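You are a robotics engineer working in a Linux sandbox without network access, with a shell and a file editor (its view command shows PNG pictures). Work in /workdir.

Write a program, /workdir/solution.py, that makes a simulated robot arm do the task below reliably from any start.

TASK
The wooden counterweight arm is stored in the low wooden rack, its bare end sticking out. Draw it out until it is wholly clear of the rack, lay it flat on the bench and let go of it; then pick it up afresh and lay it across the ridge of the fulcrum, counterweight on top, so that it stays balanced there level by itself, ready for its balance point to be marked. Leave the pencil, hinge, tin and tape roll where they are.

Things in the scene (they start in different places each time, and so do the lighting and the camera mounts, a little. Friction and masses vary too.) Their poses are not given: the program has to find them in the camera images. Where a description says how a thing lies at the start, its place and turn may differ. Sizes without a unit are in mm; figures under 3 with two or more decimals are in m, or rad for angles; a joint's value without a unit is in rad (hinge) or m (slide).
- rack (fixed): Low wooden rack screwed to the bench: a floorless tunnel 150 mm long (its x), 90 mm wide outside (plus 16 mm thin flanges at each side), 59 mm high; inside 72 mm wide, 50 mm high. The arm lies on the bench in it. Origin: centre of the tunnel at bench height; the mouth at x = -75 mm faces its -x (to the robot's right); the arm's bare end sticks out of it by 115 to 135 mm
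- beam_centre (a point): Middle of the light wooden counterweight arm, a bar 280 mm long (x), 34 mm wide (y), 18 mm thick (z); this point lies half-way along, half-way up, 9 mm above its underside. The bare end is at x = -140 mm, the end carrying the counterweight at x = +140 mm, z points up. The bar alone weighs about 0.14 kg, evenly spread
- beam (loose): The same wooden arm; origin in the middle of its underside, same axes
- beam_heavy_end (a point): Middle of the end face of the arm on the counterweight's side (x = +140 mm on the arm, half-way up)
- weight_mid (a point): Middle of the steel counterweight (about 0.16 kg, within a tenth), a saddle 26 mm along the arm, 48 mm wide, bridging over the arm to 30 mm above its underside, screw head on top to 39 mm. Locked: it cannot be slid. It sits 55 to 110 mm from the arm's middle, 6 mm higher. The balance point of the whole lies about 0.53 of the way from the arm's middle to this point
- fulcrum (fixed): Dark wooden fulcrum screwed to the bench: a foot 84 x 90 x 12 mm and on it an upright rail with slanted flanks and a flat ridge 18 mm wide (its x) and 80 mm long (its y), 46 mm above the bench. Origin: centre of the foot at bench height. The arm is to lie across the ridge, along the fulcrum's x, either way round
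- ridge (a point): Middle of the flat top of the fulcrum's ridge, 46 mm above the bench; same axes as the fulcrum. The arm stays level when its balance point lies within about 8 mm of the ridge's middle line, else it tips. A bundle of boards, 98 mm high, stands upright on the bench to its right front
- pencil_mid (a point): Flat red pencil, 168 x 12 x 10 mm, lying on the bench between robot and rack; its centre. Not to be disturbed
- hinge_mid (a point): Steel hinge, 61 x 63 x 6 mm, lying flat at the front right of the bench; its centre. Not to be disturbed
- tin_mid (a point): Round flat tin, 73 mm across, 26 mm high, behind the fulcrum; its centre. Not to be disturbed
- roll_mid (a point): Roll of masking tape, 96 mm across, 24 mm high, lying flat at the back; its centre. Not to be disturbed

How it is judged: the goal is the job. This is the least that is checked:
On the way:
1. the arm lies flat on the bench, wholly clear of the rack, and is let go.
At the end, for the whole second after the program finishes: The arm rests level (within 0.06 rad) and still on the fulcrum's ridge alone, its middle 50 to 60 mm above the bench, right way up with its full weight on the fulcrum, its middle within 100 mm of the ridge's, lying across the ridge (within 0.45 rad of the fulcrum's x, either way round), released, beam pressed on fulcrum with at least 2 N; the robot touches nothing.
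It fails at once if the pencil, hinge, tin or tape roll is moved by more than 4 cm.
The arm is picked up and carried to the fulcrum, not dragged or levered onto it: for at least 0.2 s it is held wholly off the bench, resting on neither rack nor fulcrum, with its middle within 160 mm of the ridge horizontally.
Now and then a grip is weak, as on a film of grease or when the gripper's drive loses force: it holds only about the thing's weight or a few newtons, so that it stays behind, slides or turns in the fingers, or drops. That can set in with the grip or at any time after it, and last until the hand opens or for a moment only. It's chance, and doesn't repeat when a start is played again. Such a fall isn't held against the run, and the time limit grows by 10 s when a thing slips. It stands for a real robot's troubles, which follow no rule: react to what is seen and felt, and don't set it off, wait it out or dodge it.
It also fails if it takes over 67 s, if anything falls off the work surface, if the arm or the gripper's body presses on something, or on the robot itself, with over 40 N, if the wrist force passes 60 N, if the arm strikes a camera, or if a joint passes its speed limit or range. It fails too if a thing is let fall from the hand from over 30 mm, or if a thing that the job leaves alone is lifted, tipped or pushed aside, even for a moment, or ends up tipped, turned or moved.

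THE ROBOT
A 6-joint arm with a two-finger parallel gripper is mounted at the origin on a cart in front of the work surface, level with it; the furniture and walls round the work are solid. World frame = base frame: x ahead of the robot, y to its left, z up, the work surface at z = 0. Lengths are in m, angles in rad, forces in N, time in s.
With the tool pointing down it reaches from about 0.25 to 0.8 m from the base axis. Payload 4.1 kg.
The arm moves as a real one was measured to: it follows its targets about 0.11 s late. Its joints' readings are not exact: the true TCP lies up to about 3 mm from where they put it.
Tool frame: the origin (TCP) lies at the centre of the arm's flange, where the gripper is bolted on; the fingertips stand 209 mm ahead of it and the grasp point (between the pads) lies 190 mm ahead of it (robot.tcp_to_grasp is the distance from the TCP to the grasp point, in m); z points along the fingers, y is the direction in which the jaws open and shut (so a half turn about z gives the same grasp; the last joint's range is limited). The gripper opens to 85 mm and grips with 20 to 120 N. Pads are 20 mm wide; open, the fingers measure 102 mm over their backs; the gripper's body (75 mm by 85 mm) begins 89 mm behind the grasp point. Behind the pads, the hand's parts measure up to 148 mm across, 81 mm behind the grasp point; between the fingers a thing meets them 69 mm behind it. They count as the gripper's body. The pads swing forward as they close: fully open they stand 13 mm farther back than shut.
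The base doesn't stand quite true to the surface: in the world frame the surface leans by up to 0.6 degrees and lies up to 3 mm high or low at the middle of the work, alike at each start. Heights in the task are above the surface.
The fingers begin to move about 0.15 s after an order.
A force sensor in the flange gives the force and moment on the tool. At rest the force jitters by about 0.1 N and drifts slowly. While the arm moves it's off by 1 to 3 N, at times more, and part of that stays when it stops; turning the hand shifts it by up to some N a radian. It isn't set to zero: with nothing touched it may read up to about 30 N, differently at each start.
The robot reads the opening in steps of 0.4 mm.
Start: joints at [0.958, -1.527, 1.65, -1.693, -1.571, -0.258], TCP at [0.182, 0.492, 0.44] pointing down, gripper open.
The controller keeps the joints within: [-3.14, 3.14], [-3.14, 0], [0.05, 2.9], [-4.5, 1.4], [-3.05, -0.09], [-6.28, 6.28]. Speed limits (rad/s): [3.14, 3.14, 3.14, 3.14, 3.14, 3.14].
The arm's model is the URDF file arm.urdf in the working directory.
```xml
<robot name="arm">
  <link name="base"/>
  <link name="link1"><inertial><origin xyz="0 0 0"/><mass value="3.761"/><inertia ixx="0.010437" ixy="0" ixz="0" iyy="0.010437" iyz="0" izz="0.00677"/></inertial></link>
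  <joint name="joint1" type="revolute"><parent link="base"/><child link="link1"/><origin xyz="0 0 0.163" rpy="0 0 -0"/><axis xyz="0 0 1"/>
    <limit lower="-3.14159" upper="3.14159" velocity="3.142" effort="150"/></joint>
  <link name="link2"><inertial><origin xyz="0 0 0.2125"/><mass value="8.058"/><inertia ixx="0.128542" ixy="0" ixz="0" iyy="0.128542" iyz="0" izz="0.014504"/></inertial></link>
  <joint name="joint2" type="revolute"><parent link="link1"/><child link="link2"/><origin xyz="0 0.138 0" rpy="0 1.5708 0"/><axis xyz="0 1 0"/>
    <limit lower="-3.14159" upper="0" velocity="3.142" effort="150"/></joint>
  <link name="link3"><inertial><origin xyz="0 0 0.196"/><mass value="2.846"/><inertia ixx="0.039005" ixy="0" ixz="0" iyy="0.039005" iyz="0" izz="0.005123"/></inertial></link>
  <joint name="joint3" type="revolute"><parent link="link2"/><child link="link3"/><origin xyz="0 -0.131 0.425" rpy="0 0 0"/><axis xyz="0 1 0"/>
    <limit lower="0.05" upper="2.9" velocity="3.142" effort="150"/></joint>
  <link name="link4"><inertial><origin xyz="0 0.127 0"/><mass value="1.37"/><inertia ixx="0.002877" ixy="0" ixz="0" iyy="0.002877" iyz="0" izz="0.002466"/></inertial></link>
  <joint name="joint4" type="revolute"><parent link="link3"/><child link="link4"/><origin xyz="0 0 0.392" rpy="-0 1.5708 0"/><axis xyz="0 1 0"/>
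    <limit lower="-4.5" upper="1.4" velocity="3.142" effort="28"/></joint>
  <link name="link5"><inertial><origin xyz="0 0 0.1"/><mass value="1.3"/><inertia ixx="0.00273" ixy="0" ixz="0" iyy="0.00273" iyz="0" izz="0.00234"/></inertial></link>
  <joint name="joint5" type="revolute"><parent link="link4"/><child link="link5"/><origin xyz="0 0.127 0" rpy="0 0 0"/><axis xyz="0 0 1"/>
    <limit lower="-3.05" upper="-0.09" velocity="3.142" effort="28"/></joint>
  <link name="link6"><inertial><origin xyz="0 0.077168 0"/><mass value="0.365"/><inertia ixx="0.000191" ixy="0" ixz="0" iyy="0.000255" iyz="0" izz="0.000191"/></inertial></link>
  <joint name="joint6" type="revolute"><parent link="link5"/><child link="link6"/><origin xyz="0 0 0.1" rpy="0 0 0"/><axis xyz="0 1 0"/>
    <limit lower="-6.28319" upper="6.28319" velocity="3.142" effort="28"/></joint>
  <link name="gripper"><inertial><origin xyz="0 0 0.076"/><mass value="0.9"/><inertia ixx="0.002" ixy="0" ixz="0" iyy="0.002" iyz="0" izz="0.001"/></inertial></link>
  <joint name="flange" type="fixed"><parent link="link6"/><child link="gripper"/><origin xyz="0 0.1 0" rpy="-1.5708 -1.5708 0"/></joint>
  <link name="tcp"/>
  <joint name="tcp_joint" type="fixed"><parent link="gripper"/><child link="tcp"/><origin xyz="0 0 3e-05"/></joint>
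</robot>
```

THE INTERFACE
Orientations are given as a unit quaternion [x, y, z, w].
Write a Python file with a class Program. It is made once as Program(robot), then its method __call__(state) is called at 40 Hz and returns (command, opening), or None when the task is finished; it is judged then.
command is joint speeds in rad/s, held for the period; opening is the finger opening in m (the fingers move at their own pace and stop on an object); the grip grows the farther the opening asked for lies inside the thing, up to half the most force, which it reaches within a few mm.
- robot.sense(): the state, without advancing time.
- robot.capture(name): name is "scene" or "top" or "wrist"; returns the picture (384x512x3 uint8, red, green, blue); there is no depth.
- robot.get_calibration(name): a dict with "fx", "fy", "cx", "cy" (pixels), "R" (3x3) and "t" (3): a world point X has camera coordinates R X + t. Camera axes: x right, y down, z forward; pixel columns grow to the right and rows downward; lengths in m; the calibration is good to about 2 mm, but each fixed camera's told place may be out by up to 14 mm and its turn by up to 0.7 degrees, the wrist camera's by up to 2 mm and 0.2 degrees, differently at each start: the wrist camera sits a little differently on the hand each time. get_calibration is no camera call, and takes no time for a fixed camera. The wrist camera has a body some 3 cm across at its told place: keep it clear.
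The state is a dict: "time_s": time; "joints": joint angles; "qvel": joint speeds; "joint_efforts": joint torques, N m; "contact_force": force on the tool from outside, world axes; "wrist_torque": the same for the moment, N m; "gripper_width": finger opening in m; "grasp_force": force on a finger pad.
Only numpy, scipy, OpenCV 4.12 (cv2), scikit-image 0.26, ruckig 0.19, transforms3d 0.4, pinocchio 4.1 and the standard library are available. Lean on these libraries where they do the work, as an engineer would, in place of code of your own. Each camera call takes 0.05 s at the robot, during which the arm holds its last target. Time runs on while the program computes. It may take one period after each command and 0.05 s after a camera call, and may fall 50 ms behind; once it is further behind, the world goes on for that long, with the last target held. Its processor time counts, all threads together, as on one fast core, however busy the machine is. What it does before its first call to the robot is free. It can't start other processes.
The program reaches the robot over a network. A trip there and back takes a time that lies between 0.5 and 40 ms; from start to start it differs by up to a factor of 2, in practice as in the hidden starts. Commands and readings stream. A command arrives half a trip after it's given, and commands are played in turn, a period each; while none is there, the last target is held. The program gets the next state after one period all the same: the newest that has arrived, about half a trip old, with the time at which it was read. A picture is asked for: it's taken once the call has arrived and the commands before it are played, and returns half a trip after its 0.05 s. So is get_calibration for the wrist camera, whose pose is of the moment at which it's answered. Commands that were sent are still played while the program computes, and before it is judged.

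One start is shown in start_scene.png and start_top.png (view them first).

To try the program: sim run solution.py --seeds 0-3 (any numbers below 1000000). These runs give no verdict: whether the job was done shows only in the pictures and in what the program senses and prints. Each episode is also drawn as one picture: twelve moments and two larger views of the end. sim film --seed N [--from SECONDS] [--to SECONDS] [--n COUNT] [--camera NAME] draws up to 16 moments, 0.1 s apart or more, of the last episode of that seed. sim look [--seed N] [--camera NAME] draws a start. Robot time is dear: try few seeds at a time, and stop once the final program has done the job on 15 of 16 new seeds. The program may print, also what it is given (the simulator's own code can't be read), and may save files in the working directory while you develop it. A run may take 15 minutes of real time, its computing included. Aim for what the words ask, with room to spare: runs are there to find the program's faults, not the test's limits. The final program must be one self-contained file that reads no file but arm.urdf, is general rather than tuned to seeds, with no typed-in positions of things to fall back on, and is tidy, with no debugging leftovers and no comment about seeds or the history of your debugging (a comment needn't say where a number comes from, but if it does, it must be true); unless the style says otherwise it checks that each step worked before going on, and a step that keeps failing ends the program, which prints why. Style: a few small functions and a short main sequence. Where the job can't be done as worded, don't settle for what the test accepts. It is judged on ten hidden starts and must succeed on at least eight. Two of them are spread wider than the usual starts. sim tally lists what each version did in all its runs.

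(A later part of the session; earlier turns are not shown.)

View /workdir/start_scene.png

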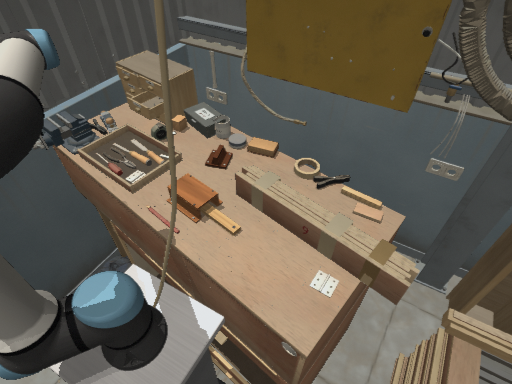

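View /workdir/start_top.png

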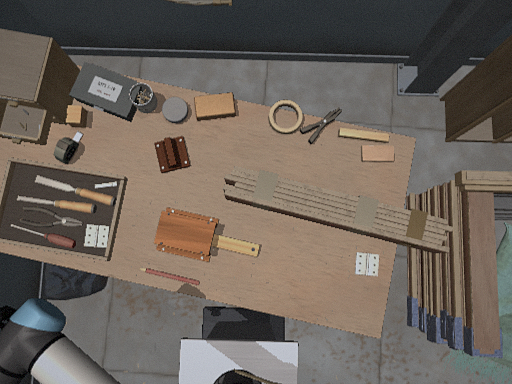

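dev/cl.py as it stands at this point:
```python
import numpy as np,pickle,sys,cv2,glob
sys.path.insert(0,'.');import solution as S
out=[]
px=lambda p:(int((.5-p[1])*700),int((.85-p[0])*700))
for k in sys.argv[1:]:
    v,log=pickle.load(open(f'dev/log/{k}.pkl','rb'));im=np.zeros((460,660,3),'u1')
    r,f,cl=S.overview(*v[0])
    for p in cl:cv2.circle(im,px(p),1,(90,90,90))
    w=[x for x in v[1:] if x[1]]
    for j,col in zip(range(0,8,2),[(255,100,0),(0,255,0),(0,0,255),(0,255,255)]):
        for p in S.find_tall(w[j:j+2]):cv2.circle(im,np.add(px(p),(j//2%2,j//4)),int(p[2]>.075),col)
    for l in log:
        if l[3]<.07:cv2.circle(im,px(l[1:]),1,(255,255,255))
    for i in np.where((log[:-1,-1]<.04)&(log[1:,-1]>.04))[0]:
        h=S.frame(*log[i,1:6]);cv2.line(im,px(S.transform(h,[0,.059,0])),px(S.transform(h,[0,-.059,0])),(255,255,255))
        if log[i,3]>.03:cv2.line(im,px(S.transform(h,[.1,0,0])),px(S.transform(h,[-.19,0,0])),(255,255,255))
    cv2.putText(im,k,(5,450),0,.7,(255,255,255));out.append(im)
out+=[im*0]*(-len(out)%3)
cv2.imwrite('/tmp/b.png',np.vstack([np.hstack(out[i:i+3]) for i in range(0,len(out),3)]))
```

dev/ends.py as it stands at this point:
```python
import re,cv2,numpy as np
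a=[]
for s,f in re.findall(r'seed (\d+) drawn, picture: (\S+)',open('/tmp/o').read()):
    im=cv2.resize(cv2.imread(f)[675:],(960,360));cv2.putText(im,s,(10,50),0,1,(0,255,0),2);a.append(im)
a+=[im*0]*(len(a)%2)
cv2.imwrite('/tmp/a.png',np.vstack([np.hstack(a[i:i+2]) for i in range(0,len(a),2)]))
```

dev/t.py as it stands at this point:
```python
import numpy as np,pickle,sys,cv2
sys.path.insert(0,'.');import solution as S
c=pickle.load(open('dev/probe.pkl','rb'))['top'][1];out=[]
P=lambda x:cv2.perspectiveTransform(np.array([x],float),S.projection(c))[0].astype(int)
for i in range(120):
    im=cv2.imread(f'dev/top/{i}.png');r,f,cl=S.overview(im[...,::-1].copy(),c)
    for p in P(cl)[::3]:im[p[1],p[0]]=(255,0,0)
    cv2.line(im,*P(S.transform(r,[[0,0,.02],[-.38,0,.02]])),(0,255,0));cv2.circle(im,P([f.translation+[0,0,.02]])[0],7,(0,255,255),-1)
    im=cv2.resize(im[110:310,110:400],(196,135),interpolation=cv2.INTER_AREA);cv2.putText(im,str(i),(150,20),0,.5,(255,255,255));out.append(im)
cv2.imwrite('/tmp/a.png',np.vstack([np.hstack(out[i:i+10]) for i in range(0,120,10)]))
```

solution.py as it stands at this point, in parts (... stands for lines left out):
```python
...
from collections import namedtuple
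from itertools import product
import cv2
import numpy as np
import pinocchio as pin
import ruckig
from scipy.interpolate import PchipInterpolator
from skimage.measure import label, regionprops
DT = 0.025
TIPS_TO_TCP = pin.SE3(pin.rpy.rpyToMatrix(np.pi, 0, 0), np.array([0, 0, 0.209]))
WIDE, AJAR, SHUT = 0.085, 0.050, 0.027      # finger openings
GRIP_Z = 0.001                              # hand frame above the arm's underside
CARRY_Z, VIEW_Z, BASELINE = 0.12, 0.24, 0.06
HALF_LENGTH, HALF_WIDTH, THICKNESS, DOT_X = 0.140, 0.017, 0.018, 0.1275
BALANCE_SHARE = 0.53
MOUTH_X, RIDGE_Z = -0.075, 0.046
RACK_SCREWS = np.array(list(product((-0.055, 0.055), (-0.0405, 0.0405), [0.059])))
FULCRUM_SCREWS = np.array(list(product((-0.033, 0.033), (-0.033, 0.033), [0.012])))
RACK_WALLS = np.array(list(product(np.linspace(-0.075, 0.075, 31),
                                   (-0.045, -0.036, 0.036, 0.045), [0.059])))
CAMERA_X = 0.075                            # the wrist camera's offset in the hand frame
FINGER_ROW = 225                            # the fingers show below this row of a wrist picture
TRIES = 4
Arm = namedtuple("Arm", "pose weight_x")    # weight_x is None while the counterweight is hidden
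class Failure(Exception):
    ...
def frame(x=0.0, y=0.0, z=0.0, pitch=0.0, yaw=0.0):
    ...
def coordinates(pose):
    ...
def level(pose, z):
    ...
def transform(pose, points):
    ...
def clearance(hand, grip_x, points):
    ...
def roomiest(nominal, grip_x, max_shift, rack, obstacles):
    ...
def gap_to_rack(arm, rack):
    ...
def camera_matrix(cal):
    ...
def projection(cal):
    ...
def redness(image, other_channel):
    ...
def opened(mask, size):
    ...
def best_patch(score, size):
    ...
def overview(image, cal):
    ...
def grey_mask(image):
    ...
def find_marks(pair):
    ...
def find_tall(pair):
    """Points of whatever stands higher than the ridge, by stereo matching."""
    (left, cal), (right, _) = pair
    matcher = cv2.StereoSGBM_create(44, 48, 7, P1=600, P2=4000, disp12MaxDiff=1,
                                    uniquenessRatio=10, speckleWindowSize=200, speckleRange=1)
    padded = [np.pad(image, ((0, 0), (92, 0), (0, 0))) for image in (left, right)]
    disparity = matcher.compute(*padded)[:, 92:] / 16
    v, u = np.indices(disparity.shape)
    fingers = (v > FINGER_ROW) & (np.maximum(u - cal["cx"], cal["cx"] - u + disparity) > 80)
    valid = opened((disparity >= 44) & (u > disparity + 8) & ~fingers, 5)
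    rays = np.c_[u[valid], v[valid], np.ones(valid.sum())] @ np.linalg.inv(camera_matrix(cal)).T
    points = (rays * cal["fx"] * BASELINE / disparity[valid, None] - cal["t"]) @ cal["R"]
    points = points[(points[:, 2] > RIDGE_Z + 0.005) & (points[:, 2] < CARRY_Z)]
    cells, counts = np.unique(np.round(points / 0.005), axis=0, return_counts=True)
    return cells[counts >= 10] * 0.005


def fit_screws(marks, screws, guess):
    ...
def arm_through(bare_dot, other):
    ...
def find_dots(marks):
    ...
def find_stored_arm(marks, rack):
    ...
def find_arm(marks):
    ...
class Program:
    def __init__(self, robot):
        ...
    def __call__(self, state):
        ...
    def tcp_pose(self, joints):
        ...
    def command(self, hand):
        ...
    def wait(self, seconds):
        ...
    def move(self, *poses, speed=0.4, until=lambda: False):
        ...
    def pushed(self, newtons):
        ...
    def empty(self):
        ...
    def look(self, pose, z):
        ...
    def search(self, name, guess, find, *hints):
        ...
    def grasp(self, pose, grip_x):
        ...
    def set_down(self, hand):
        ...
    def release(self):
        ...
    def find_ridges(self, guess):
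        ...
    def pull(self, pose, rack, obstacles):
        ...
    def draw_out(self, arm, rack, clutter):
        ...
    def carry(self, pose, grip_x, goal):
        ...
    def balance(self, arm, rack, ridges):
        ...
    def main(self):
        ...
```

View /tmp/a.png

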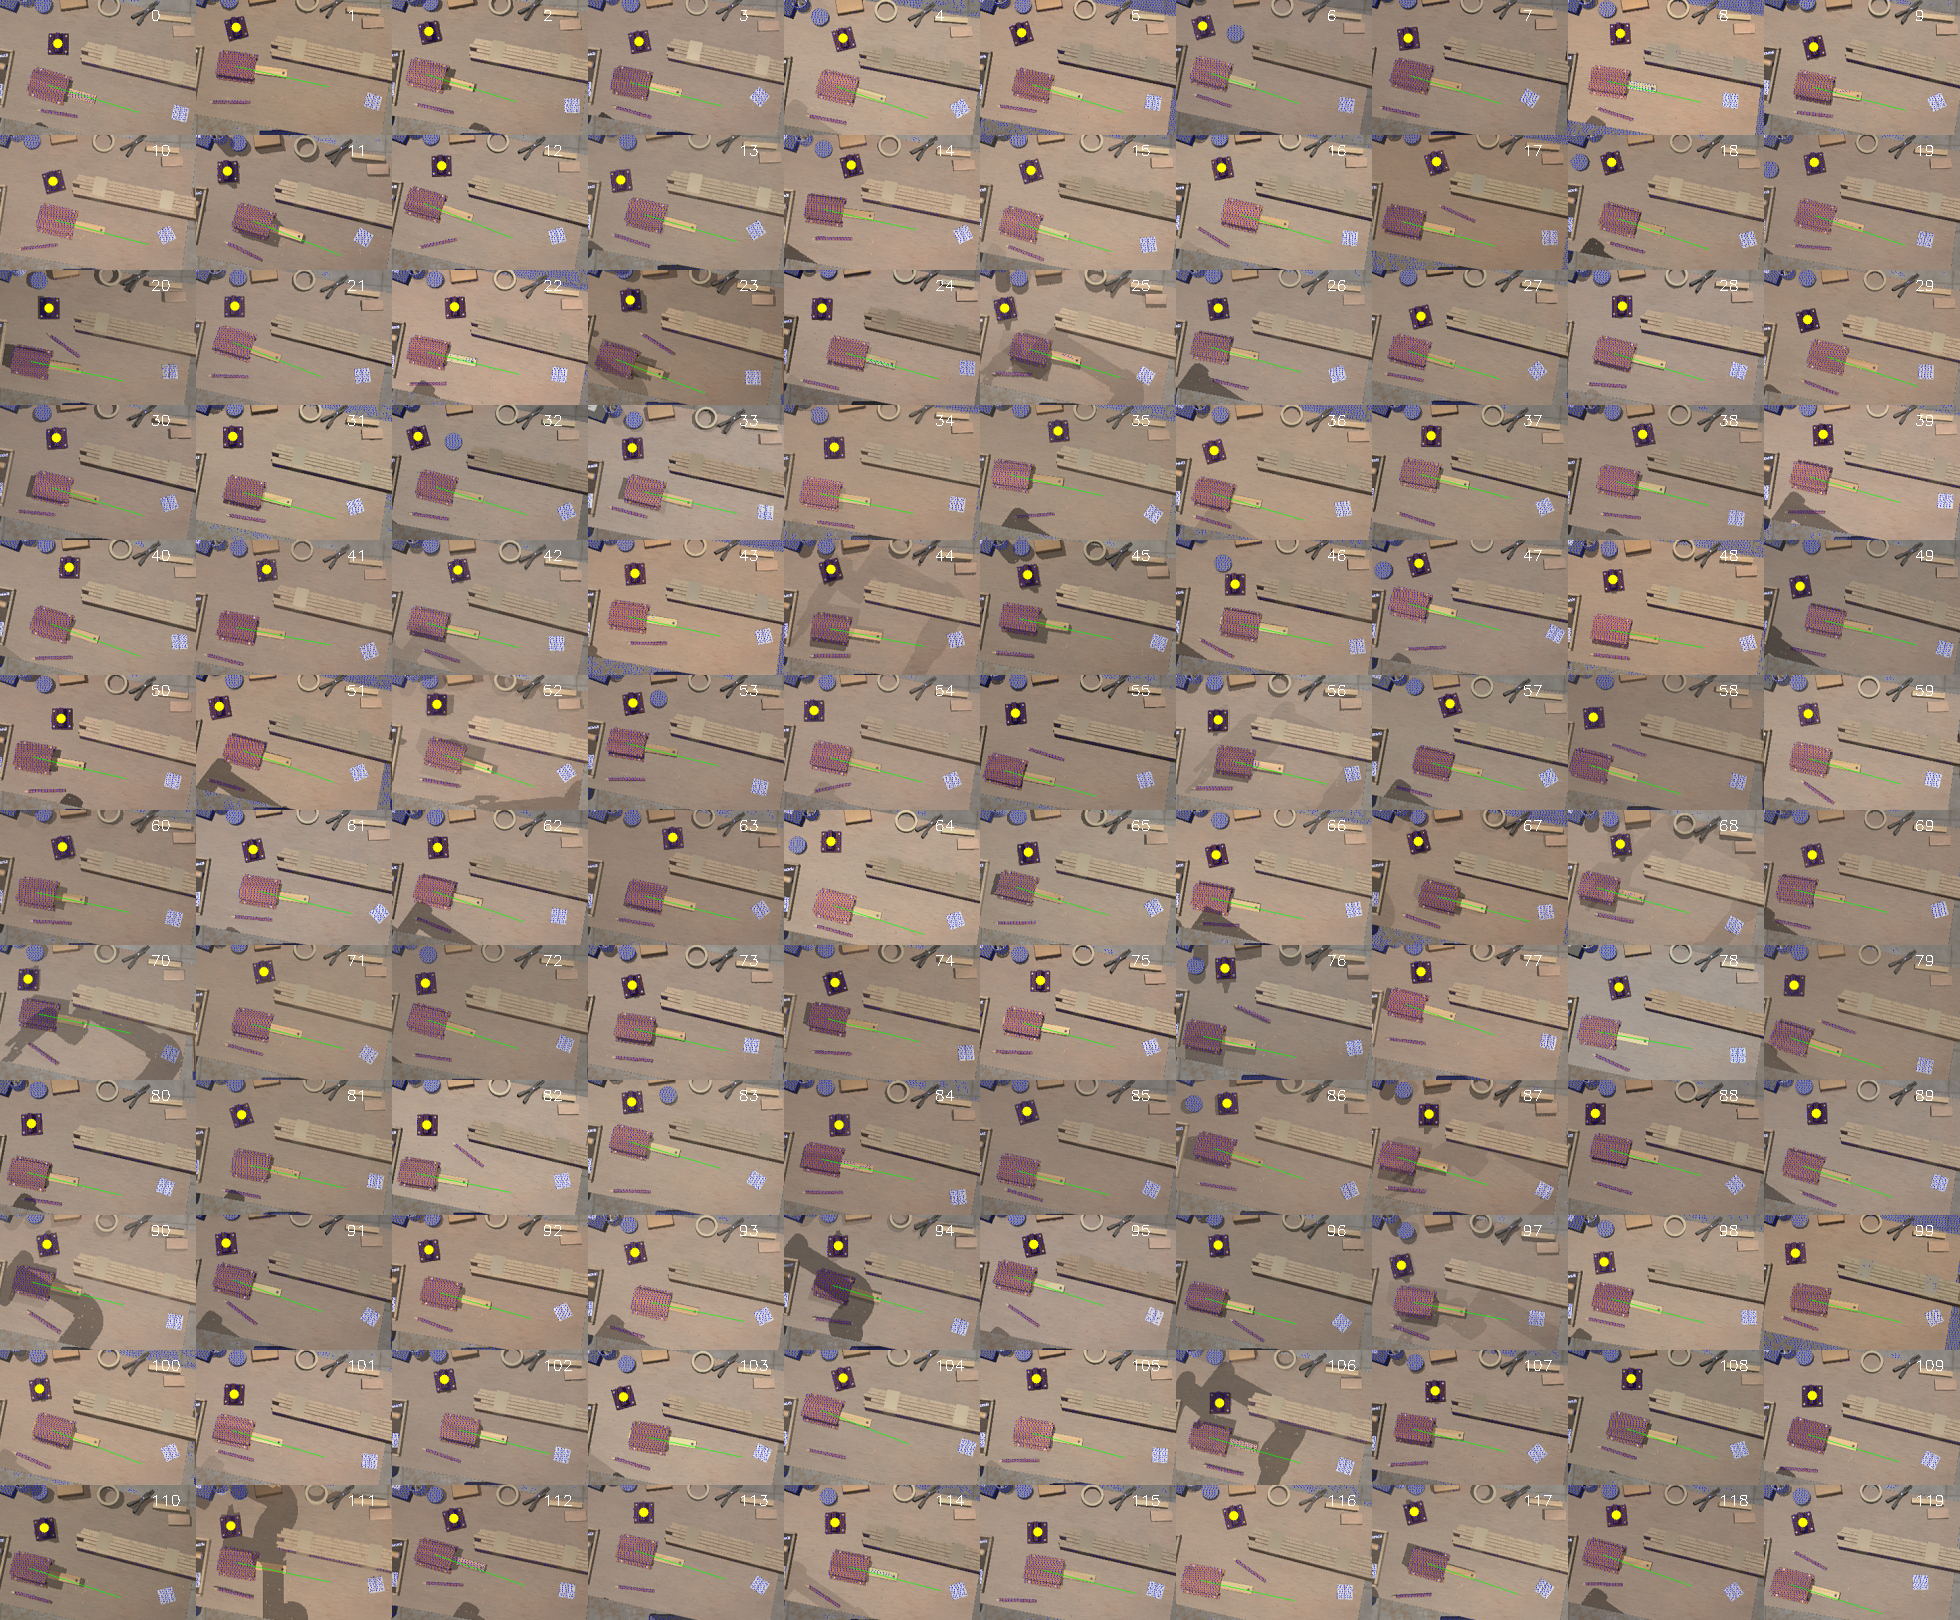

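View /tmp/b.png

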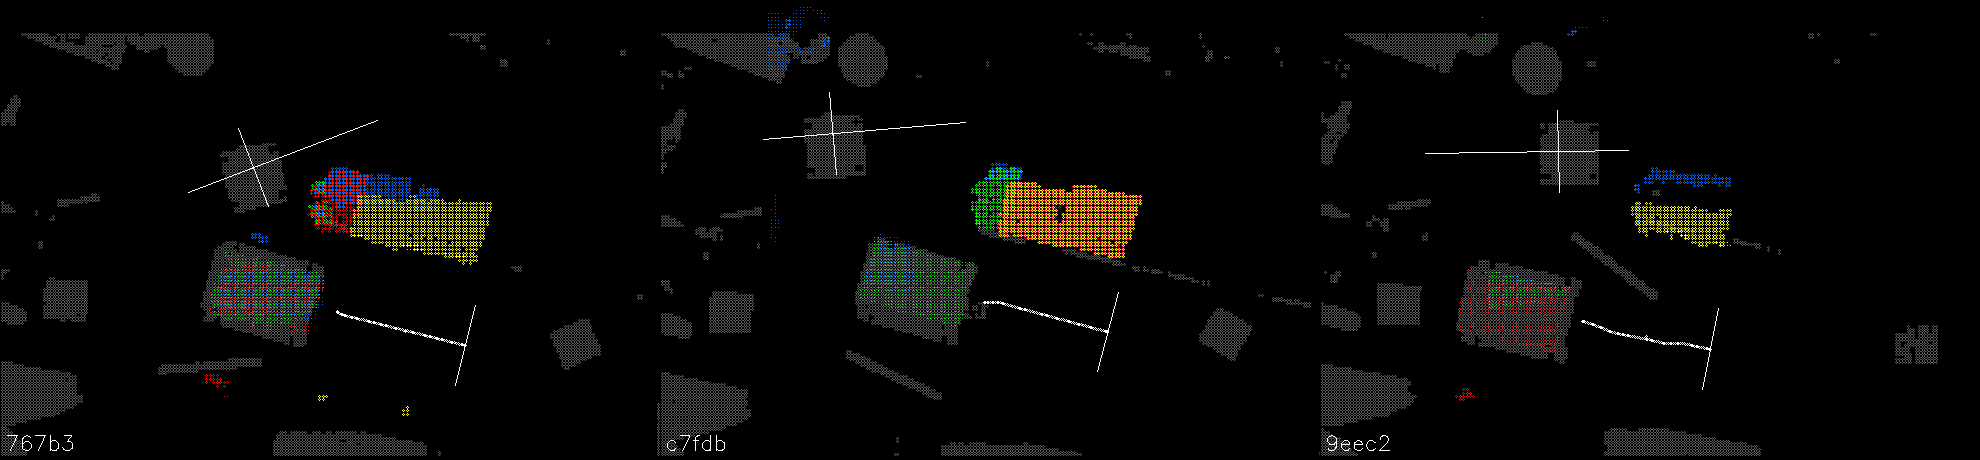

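```bash
cd /workdir; sed -i 's/speckleWindowSize=200/speckleWindowSize=800/' solution.py
cat > dev/drop.py <<'E'

_L=Program
class Program(_L):
    frac=None; n=0; t0=None
    def carry(s,pose,gx,goal):
        if s.frac is None:
            s.frac=0.15+0.75*((abs(s.robot.v[0][1]['t'][0])*1e5)%1); s.a=transform(pose,[gx,0,0])[:2]; s.b=goal.translation[:2].copy()
        return (yield from super().carry(pose,gx,goal))
    def empty(s):
        return super().empty() or (s.t0 is not None and .3<s.state['time_s']-s.t0<1.2)
    def __call__(s,st):
        o=super().__call__(st)
        if s.frac and s.t0 is None and s.opening==SHUT and np.linalg.norm(s.hand.translation[:2]-s.a)>(s.frac-.12)*np.linalg.norm(s.b-s.a):
            s.t0=st['time_s']; print('DROP',s.t0,s.frac)
        if o and s.t0 and st['time_s']-s.t0<.3: o=(o[0],.037)
        return o
E
dev/go 35,63,53,77,96 dev/drop.py | tee /tmp/o | grep -v 'search [fr]'| cut -c1-170; python3 dev/cl.py $(grep ' log ' /tmp/o | awk '{print $2}') 767b3; python3 dev/ends.py
```

View /tmp/a.png

View /tmp/b.png

```text
seed 35: ran (50.43 s, 0.88 s of it while the program computed)
  peaks (forces smoothed over 0.04 s; joint_speed as a share of its limit): {'wrist_N': 18.19, 'joint_speed': 0.48}
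  printed:
    7.7 search arm [array([ 0.4886,  0.1681,  0.    , -0.    ,  1.4468]), None] z 0.24 w 0.0849 0
    10.9 grasp  True z 0.001 w 0.0301 60
    14.5 set_down  None z 0.002 w 0.0305 51
    17.5 search arm [array([ 0.4248, -0.0072,  0.    , -0.    ,  1.5507]), 0.098] z 0.24 w 0.0849 0
    20.5 grasp  True z 0.001 w 0.0301 59
    DROP 21.4083 0.2594872612559357
    22.1 set_down  None z 0.1197 w 0.027 0
    23.2 carry  [ 0.5745 -0.0054  0.1197 -0.      1.6253] z 0.2397 w 0.0502 0
    24.8 search arm lying right way up [array([ 0.5232,  0.0897,  0.    , -0.    ,  3.0578]), 0.105] z 0.24 w 0.0849 0
    28.3 grasp  False z 0.001 w 0.027 0
    29.5 carry  [ 0.5232  0.0897  0.001  -0.      3.0578] z 0.121 w 0.0502 0
    33.1 search arm lying right way up [array([ 0.5241,  0.0916,  0.004 , -0.0892,  3.0571]), 0.1048] z 0.3 w 0.0849 0
    36.2 grasp  False z 0.0096 w 0.027 0
    37.4 carry  [ 0.5242  0.0916  0.005  -0.0892  3.0571] z 0.1292 w 0.0502 0
    41.1 search arm lying right way up [array([ 0.5233,  0.0916,  0.0047, -0.0777,  3.0551]), 0.1037] z 0.3 w 0.0849 0
    44.2 grasp  False z 0.0097 w 0.027 0
    45.4 carry  [ 0.5234  0.0916  0.0057 -0.0777  3.0551] z 0.1294 w 0.0502 0
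    49.0 search arm lying right way up [array([ 0.5234,  0.0918,  0.0039, -0.0732,  3.0548]), 0.1038] z 0.3 w 0.0849 0
    Stopped: the arm does not stay balanced on the ridge
    log 8104e
seed 63: ran (31.51 s, 0.67 s of it while the program computed)
  peaks (forces smoothed over 0.04 s; joint_speed as a share of its limit): {'wrist_N': 21.51, 'joint_speed': 0.38}
  printed:
    7.7 search arm [array([ 0.422 ,  0.0868,  0.    , -0.    ,  1.3668]), None] z 0.24 w 0.0849 0
    10.9 grasp  True z 0.001 w 0.0301 59
    14.2 set_down  None z 0.0012 w 0.0297 60
    17.2 search arm [array([ 0.3862, -0.0919,  0.    , -0.    ,  1.353 ]), 0.075] z 0.24 w 0.0849 0
    20.1 grasp  True z 0.001 w 0.0301 59
    DROP 21.175 0.3412332632360858
    21.8 set_down  None z 0.1197 w 0.027 0
    23.0 carry  [ 0.5677 -0.0369  0.1197 -0.      1.5539] z 0.2397 w 0.0502 0
    Stopped: the wrist camera cannot find the arm lying right way up
    log 86d88
seed 53: ran (31.38 s, 0.64 s of it while the program computed)
  peaks (forces smoothed over 0.04 s; joint_speed as a share of its limit): {'wrist_N': 15.92, 'joint_speed': 0.39}
  printed:
    7.1 search arm [array([ 0.4821,  0.1655,  0.    , -0.    ,  1.417 ]), None] z 0.24 w 0.0849 0
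    10.4 grasp  True z 0.001 w 0.0301 59
    14.0 set_down  None z 0.001 w 0.0297 60
    17.0 search arm [array([ 0.4238, -0.0095,  0.    , -0.    ,  1.4346]), 0.1079] z 0.24 w 0.0849 0
    19.9 grasp  True z 0.001 w 0.0301 59
    DROP 21.0 0.4219651484574115
    21.6 set_down  None z 0.1197 w 0.027 0
    22.8 carry  [ 0.6006  0.1077  0.1197 -0.      1.6688] z 0.2397 w 0.0502 0
    Stopped: the wrist camera cannot find the arm lying right way up
    log edb18
seed 77: ran (45.89 s, 0.94 s of it while the program computed)
  peaks (forces smoothed over 0.04 s; joint_speed as a share of its limit): {'wrist_N': 37.87, 'joint_speed': 0.35}
  printed:
    7.3 search arm [array([ 0.5085,  0.1671,  0.    , -0.    ,  1.3288]), None] z 0.24 w 0.0849 0
    10.5 grasp  True z 0.001 w 0.0301 60
    14.1 set_down  None z 0.0011 w 0.0297 60
    17.1 search arm [array([ 0.4357, -0.0074,  0.    , -0.    ,  1.3895]), 0.0737] z 0.24 w 0.0849 0
    20.1 grasp  True z 0.001 w 0.0301 59
    DROP 21.075 0.3952387790366402
    21.7 set_down  None z 0.1197 w 0.027 0
    22.9 carry  [ 0.5978  0.0891  0.1197 -0.      1.5911] z 0.2397 w 0.0502 0
    30.0 search arm lying right way up [array([0.5832, 0.1424, 0.0536, 0.369 , 1.3507]), 0.0735] z 0.3 w 0.0849 0
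    31.9 grasp  False z 0.0527 w 0.0502 8
    33.1 carry  [0.5843 0.1473 0.0668 0.369  1.3507] z 0.1646 w 0.0502 0
    34.9 search arm lying right way up [array([0.5831, 0.1424, 0.0531, 0.3744, 1.35  ]), 0.0737] z 0.24 w 0.0849 0
    36.7 grasp  False z 0.0528 w 0.0502 7
    37.9 carry  [0.5843 0.1477 0.0671 0.3744 1.35  ] z 0.1645 w 0.0502 0
    39.7 search arm lying right way up [array([0.583 , 0.1421, 0.0525, 0.3774, 1.35  ]), 0.0736] z 0.24 w 0.0849 0
    41.5 grasp  False z 0.0531 w 0.0502 7
    42.6 carry  [0.5843 0.1479 0.0675 0.3774 1.35  ] z 0.1646 w 0.0502 0
    44.5 search arm lying right way up [array([0.5831, 0.1423, 0.053 , 0.373 , 1.3502]), 0.0737] z 0.24 w 0.0849 0
    Stopped: the arm does not stay balanced on the ridge
    log 7337c
seed 96: ran (36.45 s, 0.48 s of it while the program computed)
  peaks (forces smoothed over 0.04 s; joint_speed as a share of its limit): {'wrist_N': 17.09, 'joint_speed': 0.38}
  printed:
    7.2 search arm [array([ 0.4118,  0.1823,  0.    , -0.    ,  1.3663]), None] z 0.24 w 0.0849 0
    10.5 grasp  True z 0.001 w 0.0301 59
    13.9 set_down  None z 0.001 w 0.0301 60
    16.9 search arm [array([ 0.3723, -0.0042,  0.    , -0.    ,  1.3955]), 0.1033] z 0.24 w 0.0849 0
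    19.8 grasp  True z 0.001 w 0.0301 59
    DROP 21.1167 0.6907937734821644
    21.8 set_down  None z 0.1197 w 0.027 0
    23.0 carry  [ 0.644   0.1366  0.1197 -0.      1.696 ] z 0.2397 w 0.0502 0
    24.6 search arm lying right way up [array([ 0.5815,  0.1454,  0.    , -0.    ,  2.186 ]), 0.1038] z 0.24 w 0.0849 0
    27.7 grasp  True z 0.001 w 0.0301 60
    32.2 set_down  None z 0.0481 w 0.0297 60
    33.4 carry  [ 0.6627  0.1465  0.0481 -0.      1.7166] z 0.1681 w 0.0502 0
    35.0 search arm lying right way up [array([ 0.6622,  0.1471,  0.0452, -0.0055,  1.7163]), 0.1025] z 0.24 w 0.0849 0
    The arm is balanced on the ridge.
    log 21072
seed 35 drawn, picture: /workdir/pics/film_15_35.png
seed 53 drawn, picture: /workdir/pics/film_15_53.png
seed 63 drawn, picture: /workdir/pics/film_15_63.png
seed 77 drawn, picture: /workdir/pics/film_15_77.png
seed 96 drawn, picture: /workdir/pics/film_15_96.png
5 run
```

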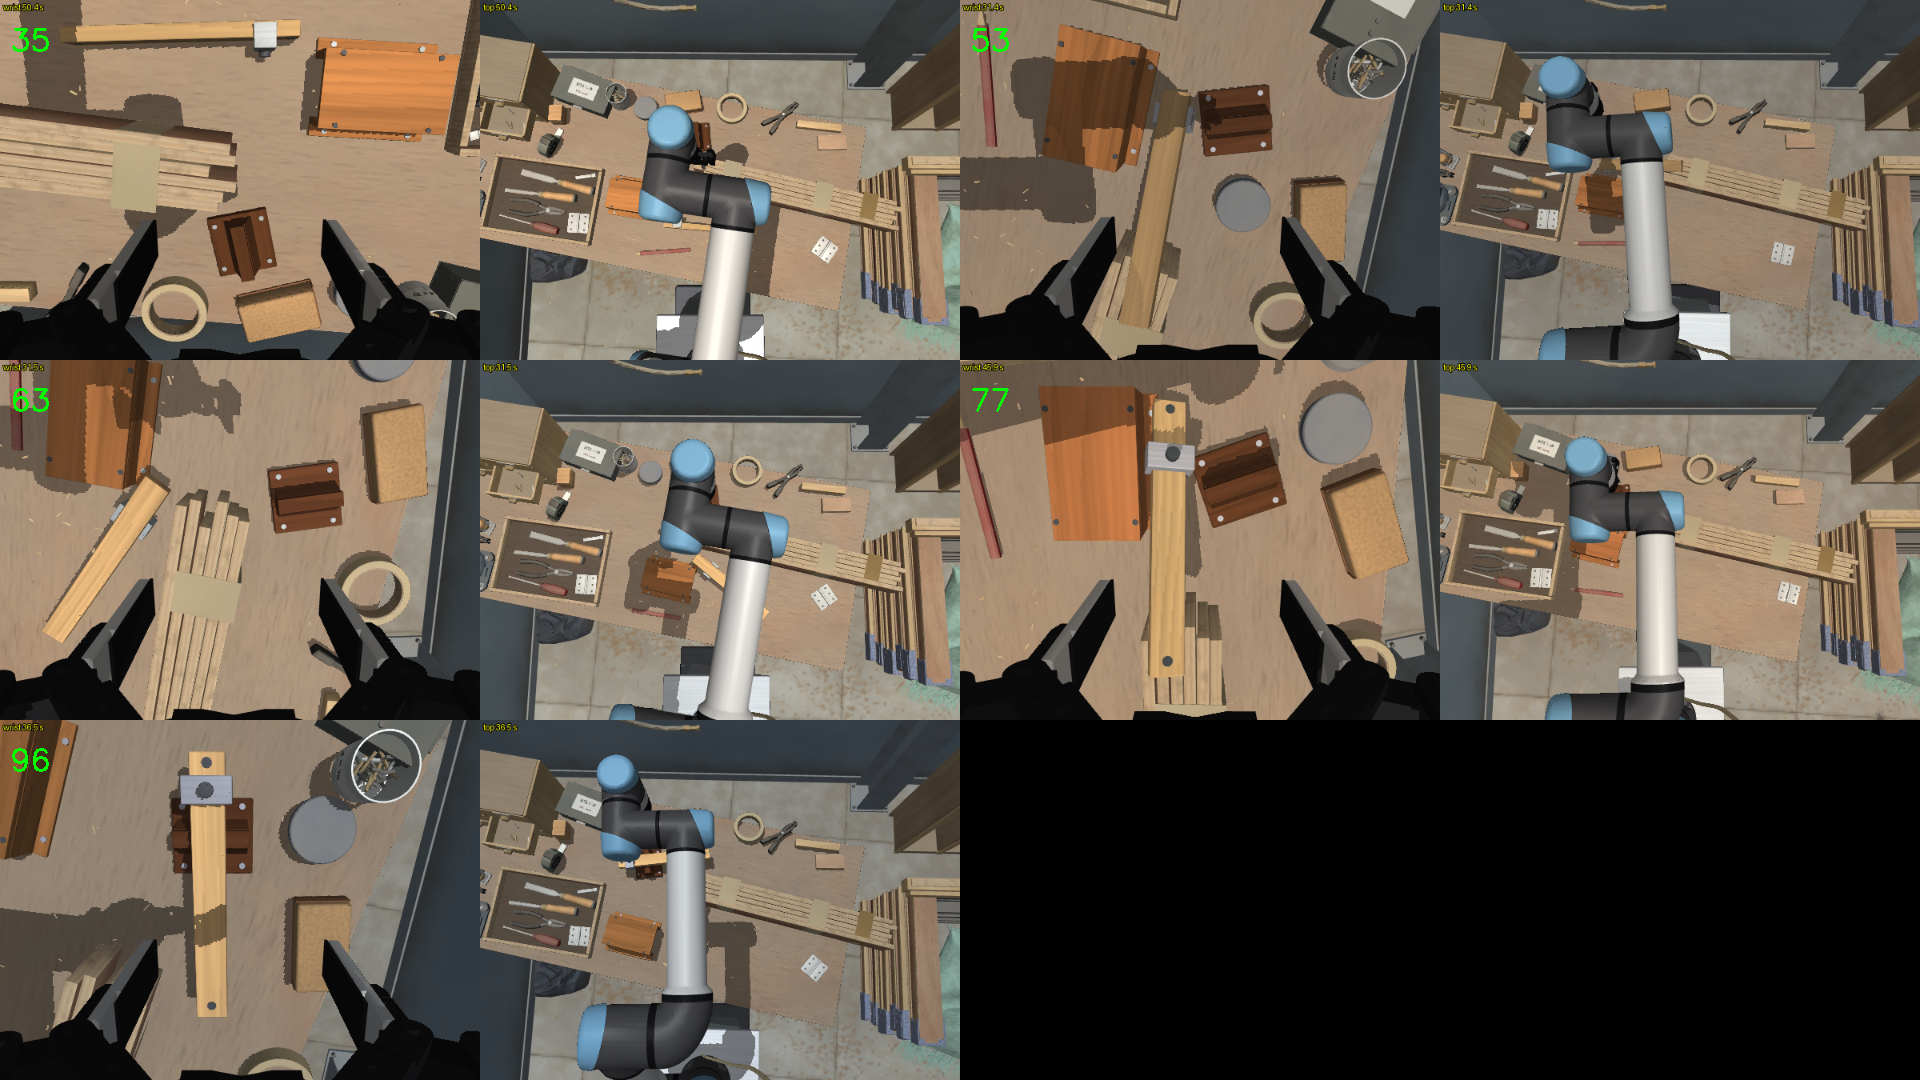

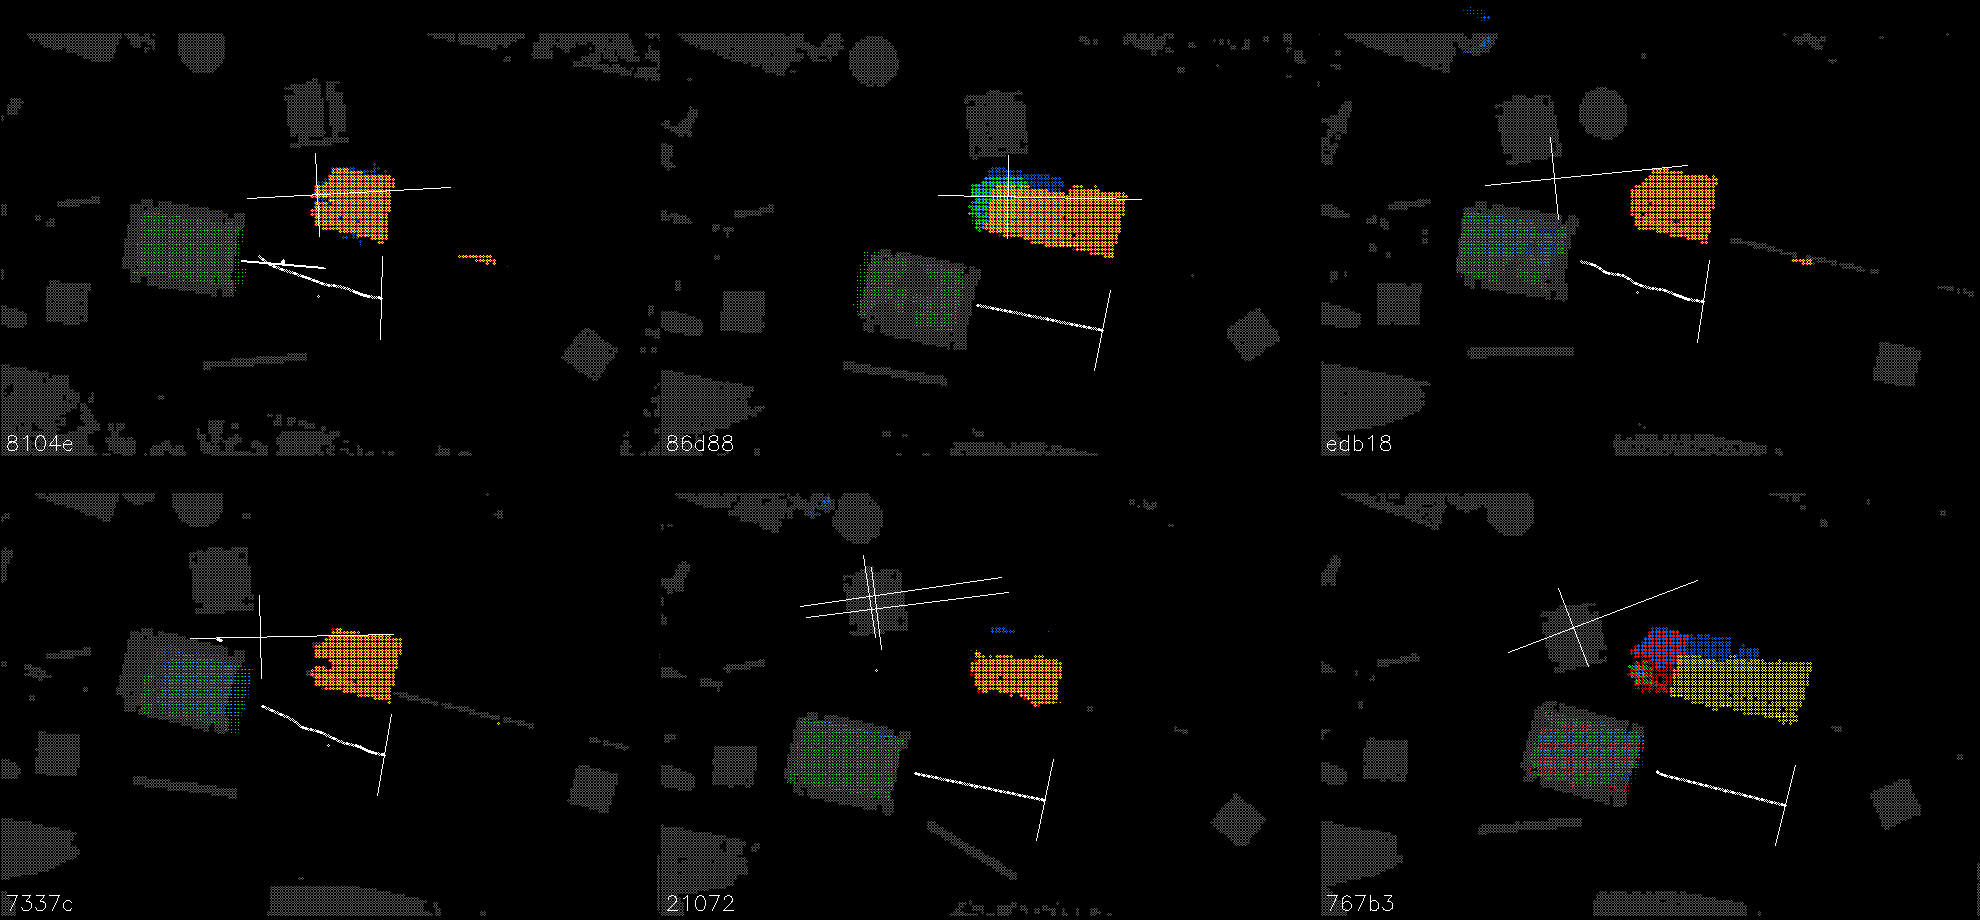

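```bash
cd /workdir; cat > dev/t.py <<'E'
import numpy as np,pickle,sys,glob
sys.path.insert(0,'.');import solution as S
np.set_printoptions(precision=1,suppress=True,linewidth=200)
for f in sorted(glob.glob('dev/log/*')):
    v,log=pickle.load(open(f,'rb'));w=[x for x in v[1:] if x[1]]
    if not w:continue
    M=[S.find_marks(w[i:i+2]) for i in range(0,len(w)-1,2)]
    ful=S.fit_screws(M[0],S.FULCRUM_SCREWS,S.overview(*v[0])[1]);sc=S.transform(ful,S.FULCRUM_SCREWS)
    A=np.vstack(M);s=A[np.linalg.norm(A[:,None,:3]-sc,axis=2).min(1)<.008]
    d=[]
    for m in M:
        a=S.find_arm(m)
        if a:
            e=[np.linalg.norm(m[:,:3]-S.transform(a.pose,[x,0,.018]),axis=1) for x in(-.1275,.1275,a.weight_x)]
            d.append([m[e[0].argmin(),3]*1e3,(e[1].min()<.014)*m[e[1].argmin(),3]*1e3,m[e[2].argmin(),3]*1e3,a.weight_x*1e3])
    i=np.where((log[:-1,-1]<.04)&(log[1:,-1]>.04))[0][-1];y=log[i,5];dm=log[i-50:i-18,6:12].mean(0)-log[i+14:i+21,6:12].mean(0)
    print(f[8:13],'screw max',s[:,2:].max(0)*1e3,'com mm',round((dm[3:5]@[-np.sin(y),np.cos(y)])/2.95*1e3,1),round(dm[2],1),*np.array(d))
E
python3 dev/t.py
```

```text
062ce screw max [13.7  8. ] com mm -5.8 -2.9 [ 8.6  9.4 40.5 83.5] [ 8.7  9.3 39.1 83.6]
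21072 screw max [13.2  7.9] com mm -1.4 -3.0 [  8.3   9.5  40.6 103.3] [  8.4   9.2  43.7 103.8] [  8.3   9.5  40.4 102.5]
62f15 screw max [13.2  7.9] com mm 21.4 -0.6 [ 8.5  9.4 40.6 83. ] [ 8.5  9.5 41.5 81.8]
7337c screw max [14.   7.8] com mm 11.1 -3.3 [ 8.1  9.1 40.9 73.7] [ 8.4  8.2 43.3 73.5] [ 8.8  8.5 43.5 73.7] [ 8.8  8.4 43.4 73.6] [ 8.7  8.4 43.4 73.7]
767b3 screw max [12.9  7.9] com mm -0.4 -2.9 [ 8.5  9.4 40.4 76.3] [ 8.7  9.5 40.5 76. ]
8104e screw max [13.9  7.6] com mm 0.6 -0.2 [ 8.9  9.8 41.8 98. ] [  7.5   0.   39.4 105. ] [  7.3   0.   35.9 104.8] [  6.9   0.   35.8 103.7] [  7.    0.   35.9 103.8]
86d88 screw max [13.9  8. ] com mm -2.4 -2.8 [ 8.6  9.6 40.  75. ]
9eec2 screw max [13.8  8. ] com mm 4.9 -3.1 [ 8.4  9.3 40.7 90.6] [ 8.5  9.3 40.3 91.6]
c7fdb screw max [12.   7.4] com mm -0.6 -2.6 [  8.4   9.3  40.9 105.4] [  8.4   9.4  39.8 104.8]
edb18 screw max [13.4  7.9] com mm 33.2 -3.1 [  8.2   9.6  41.3 107.9]
```

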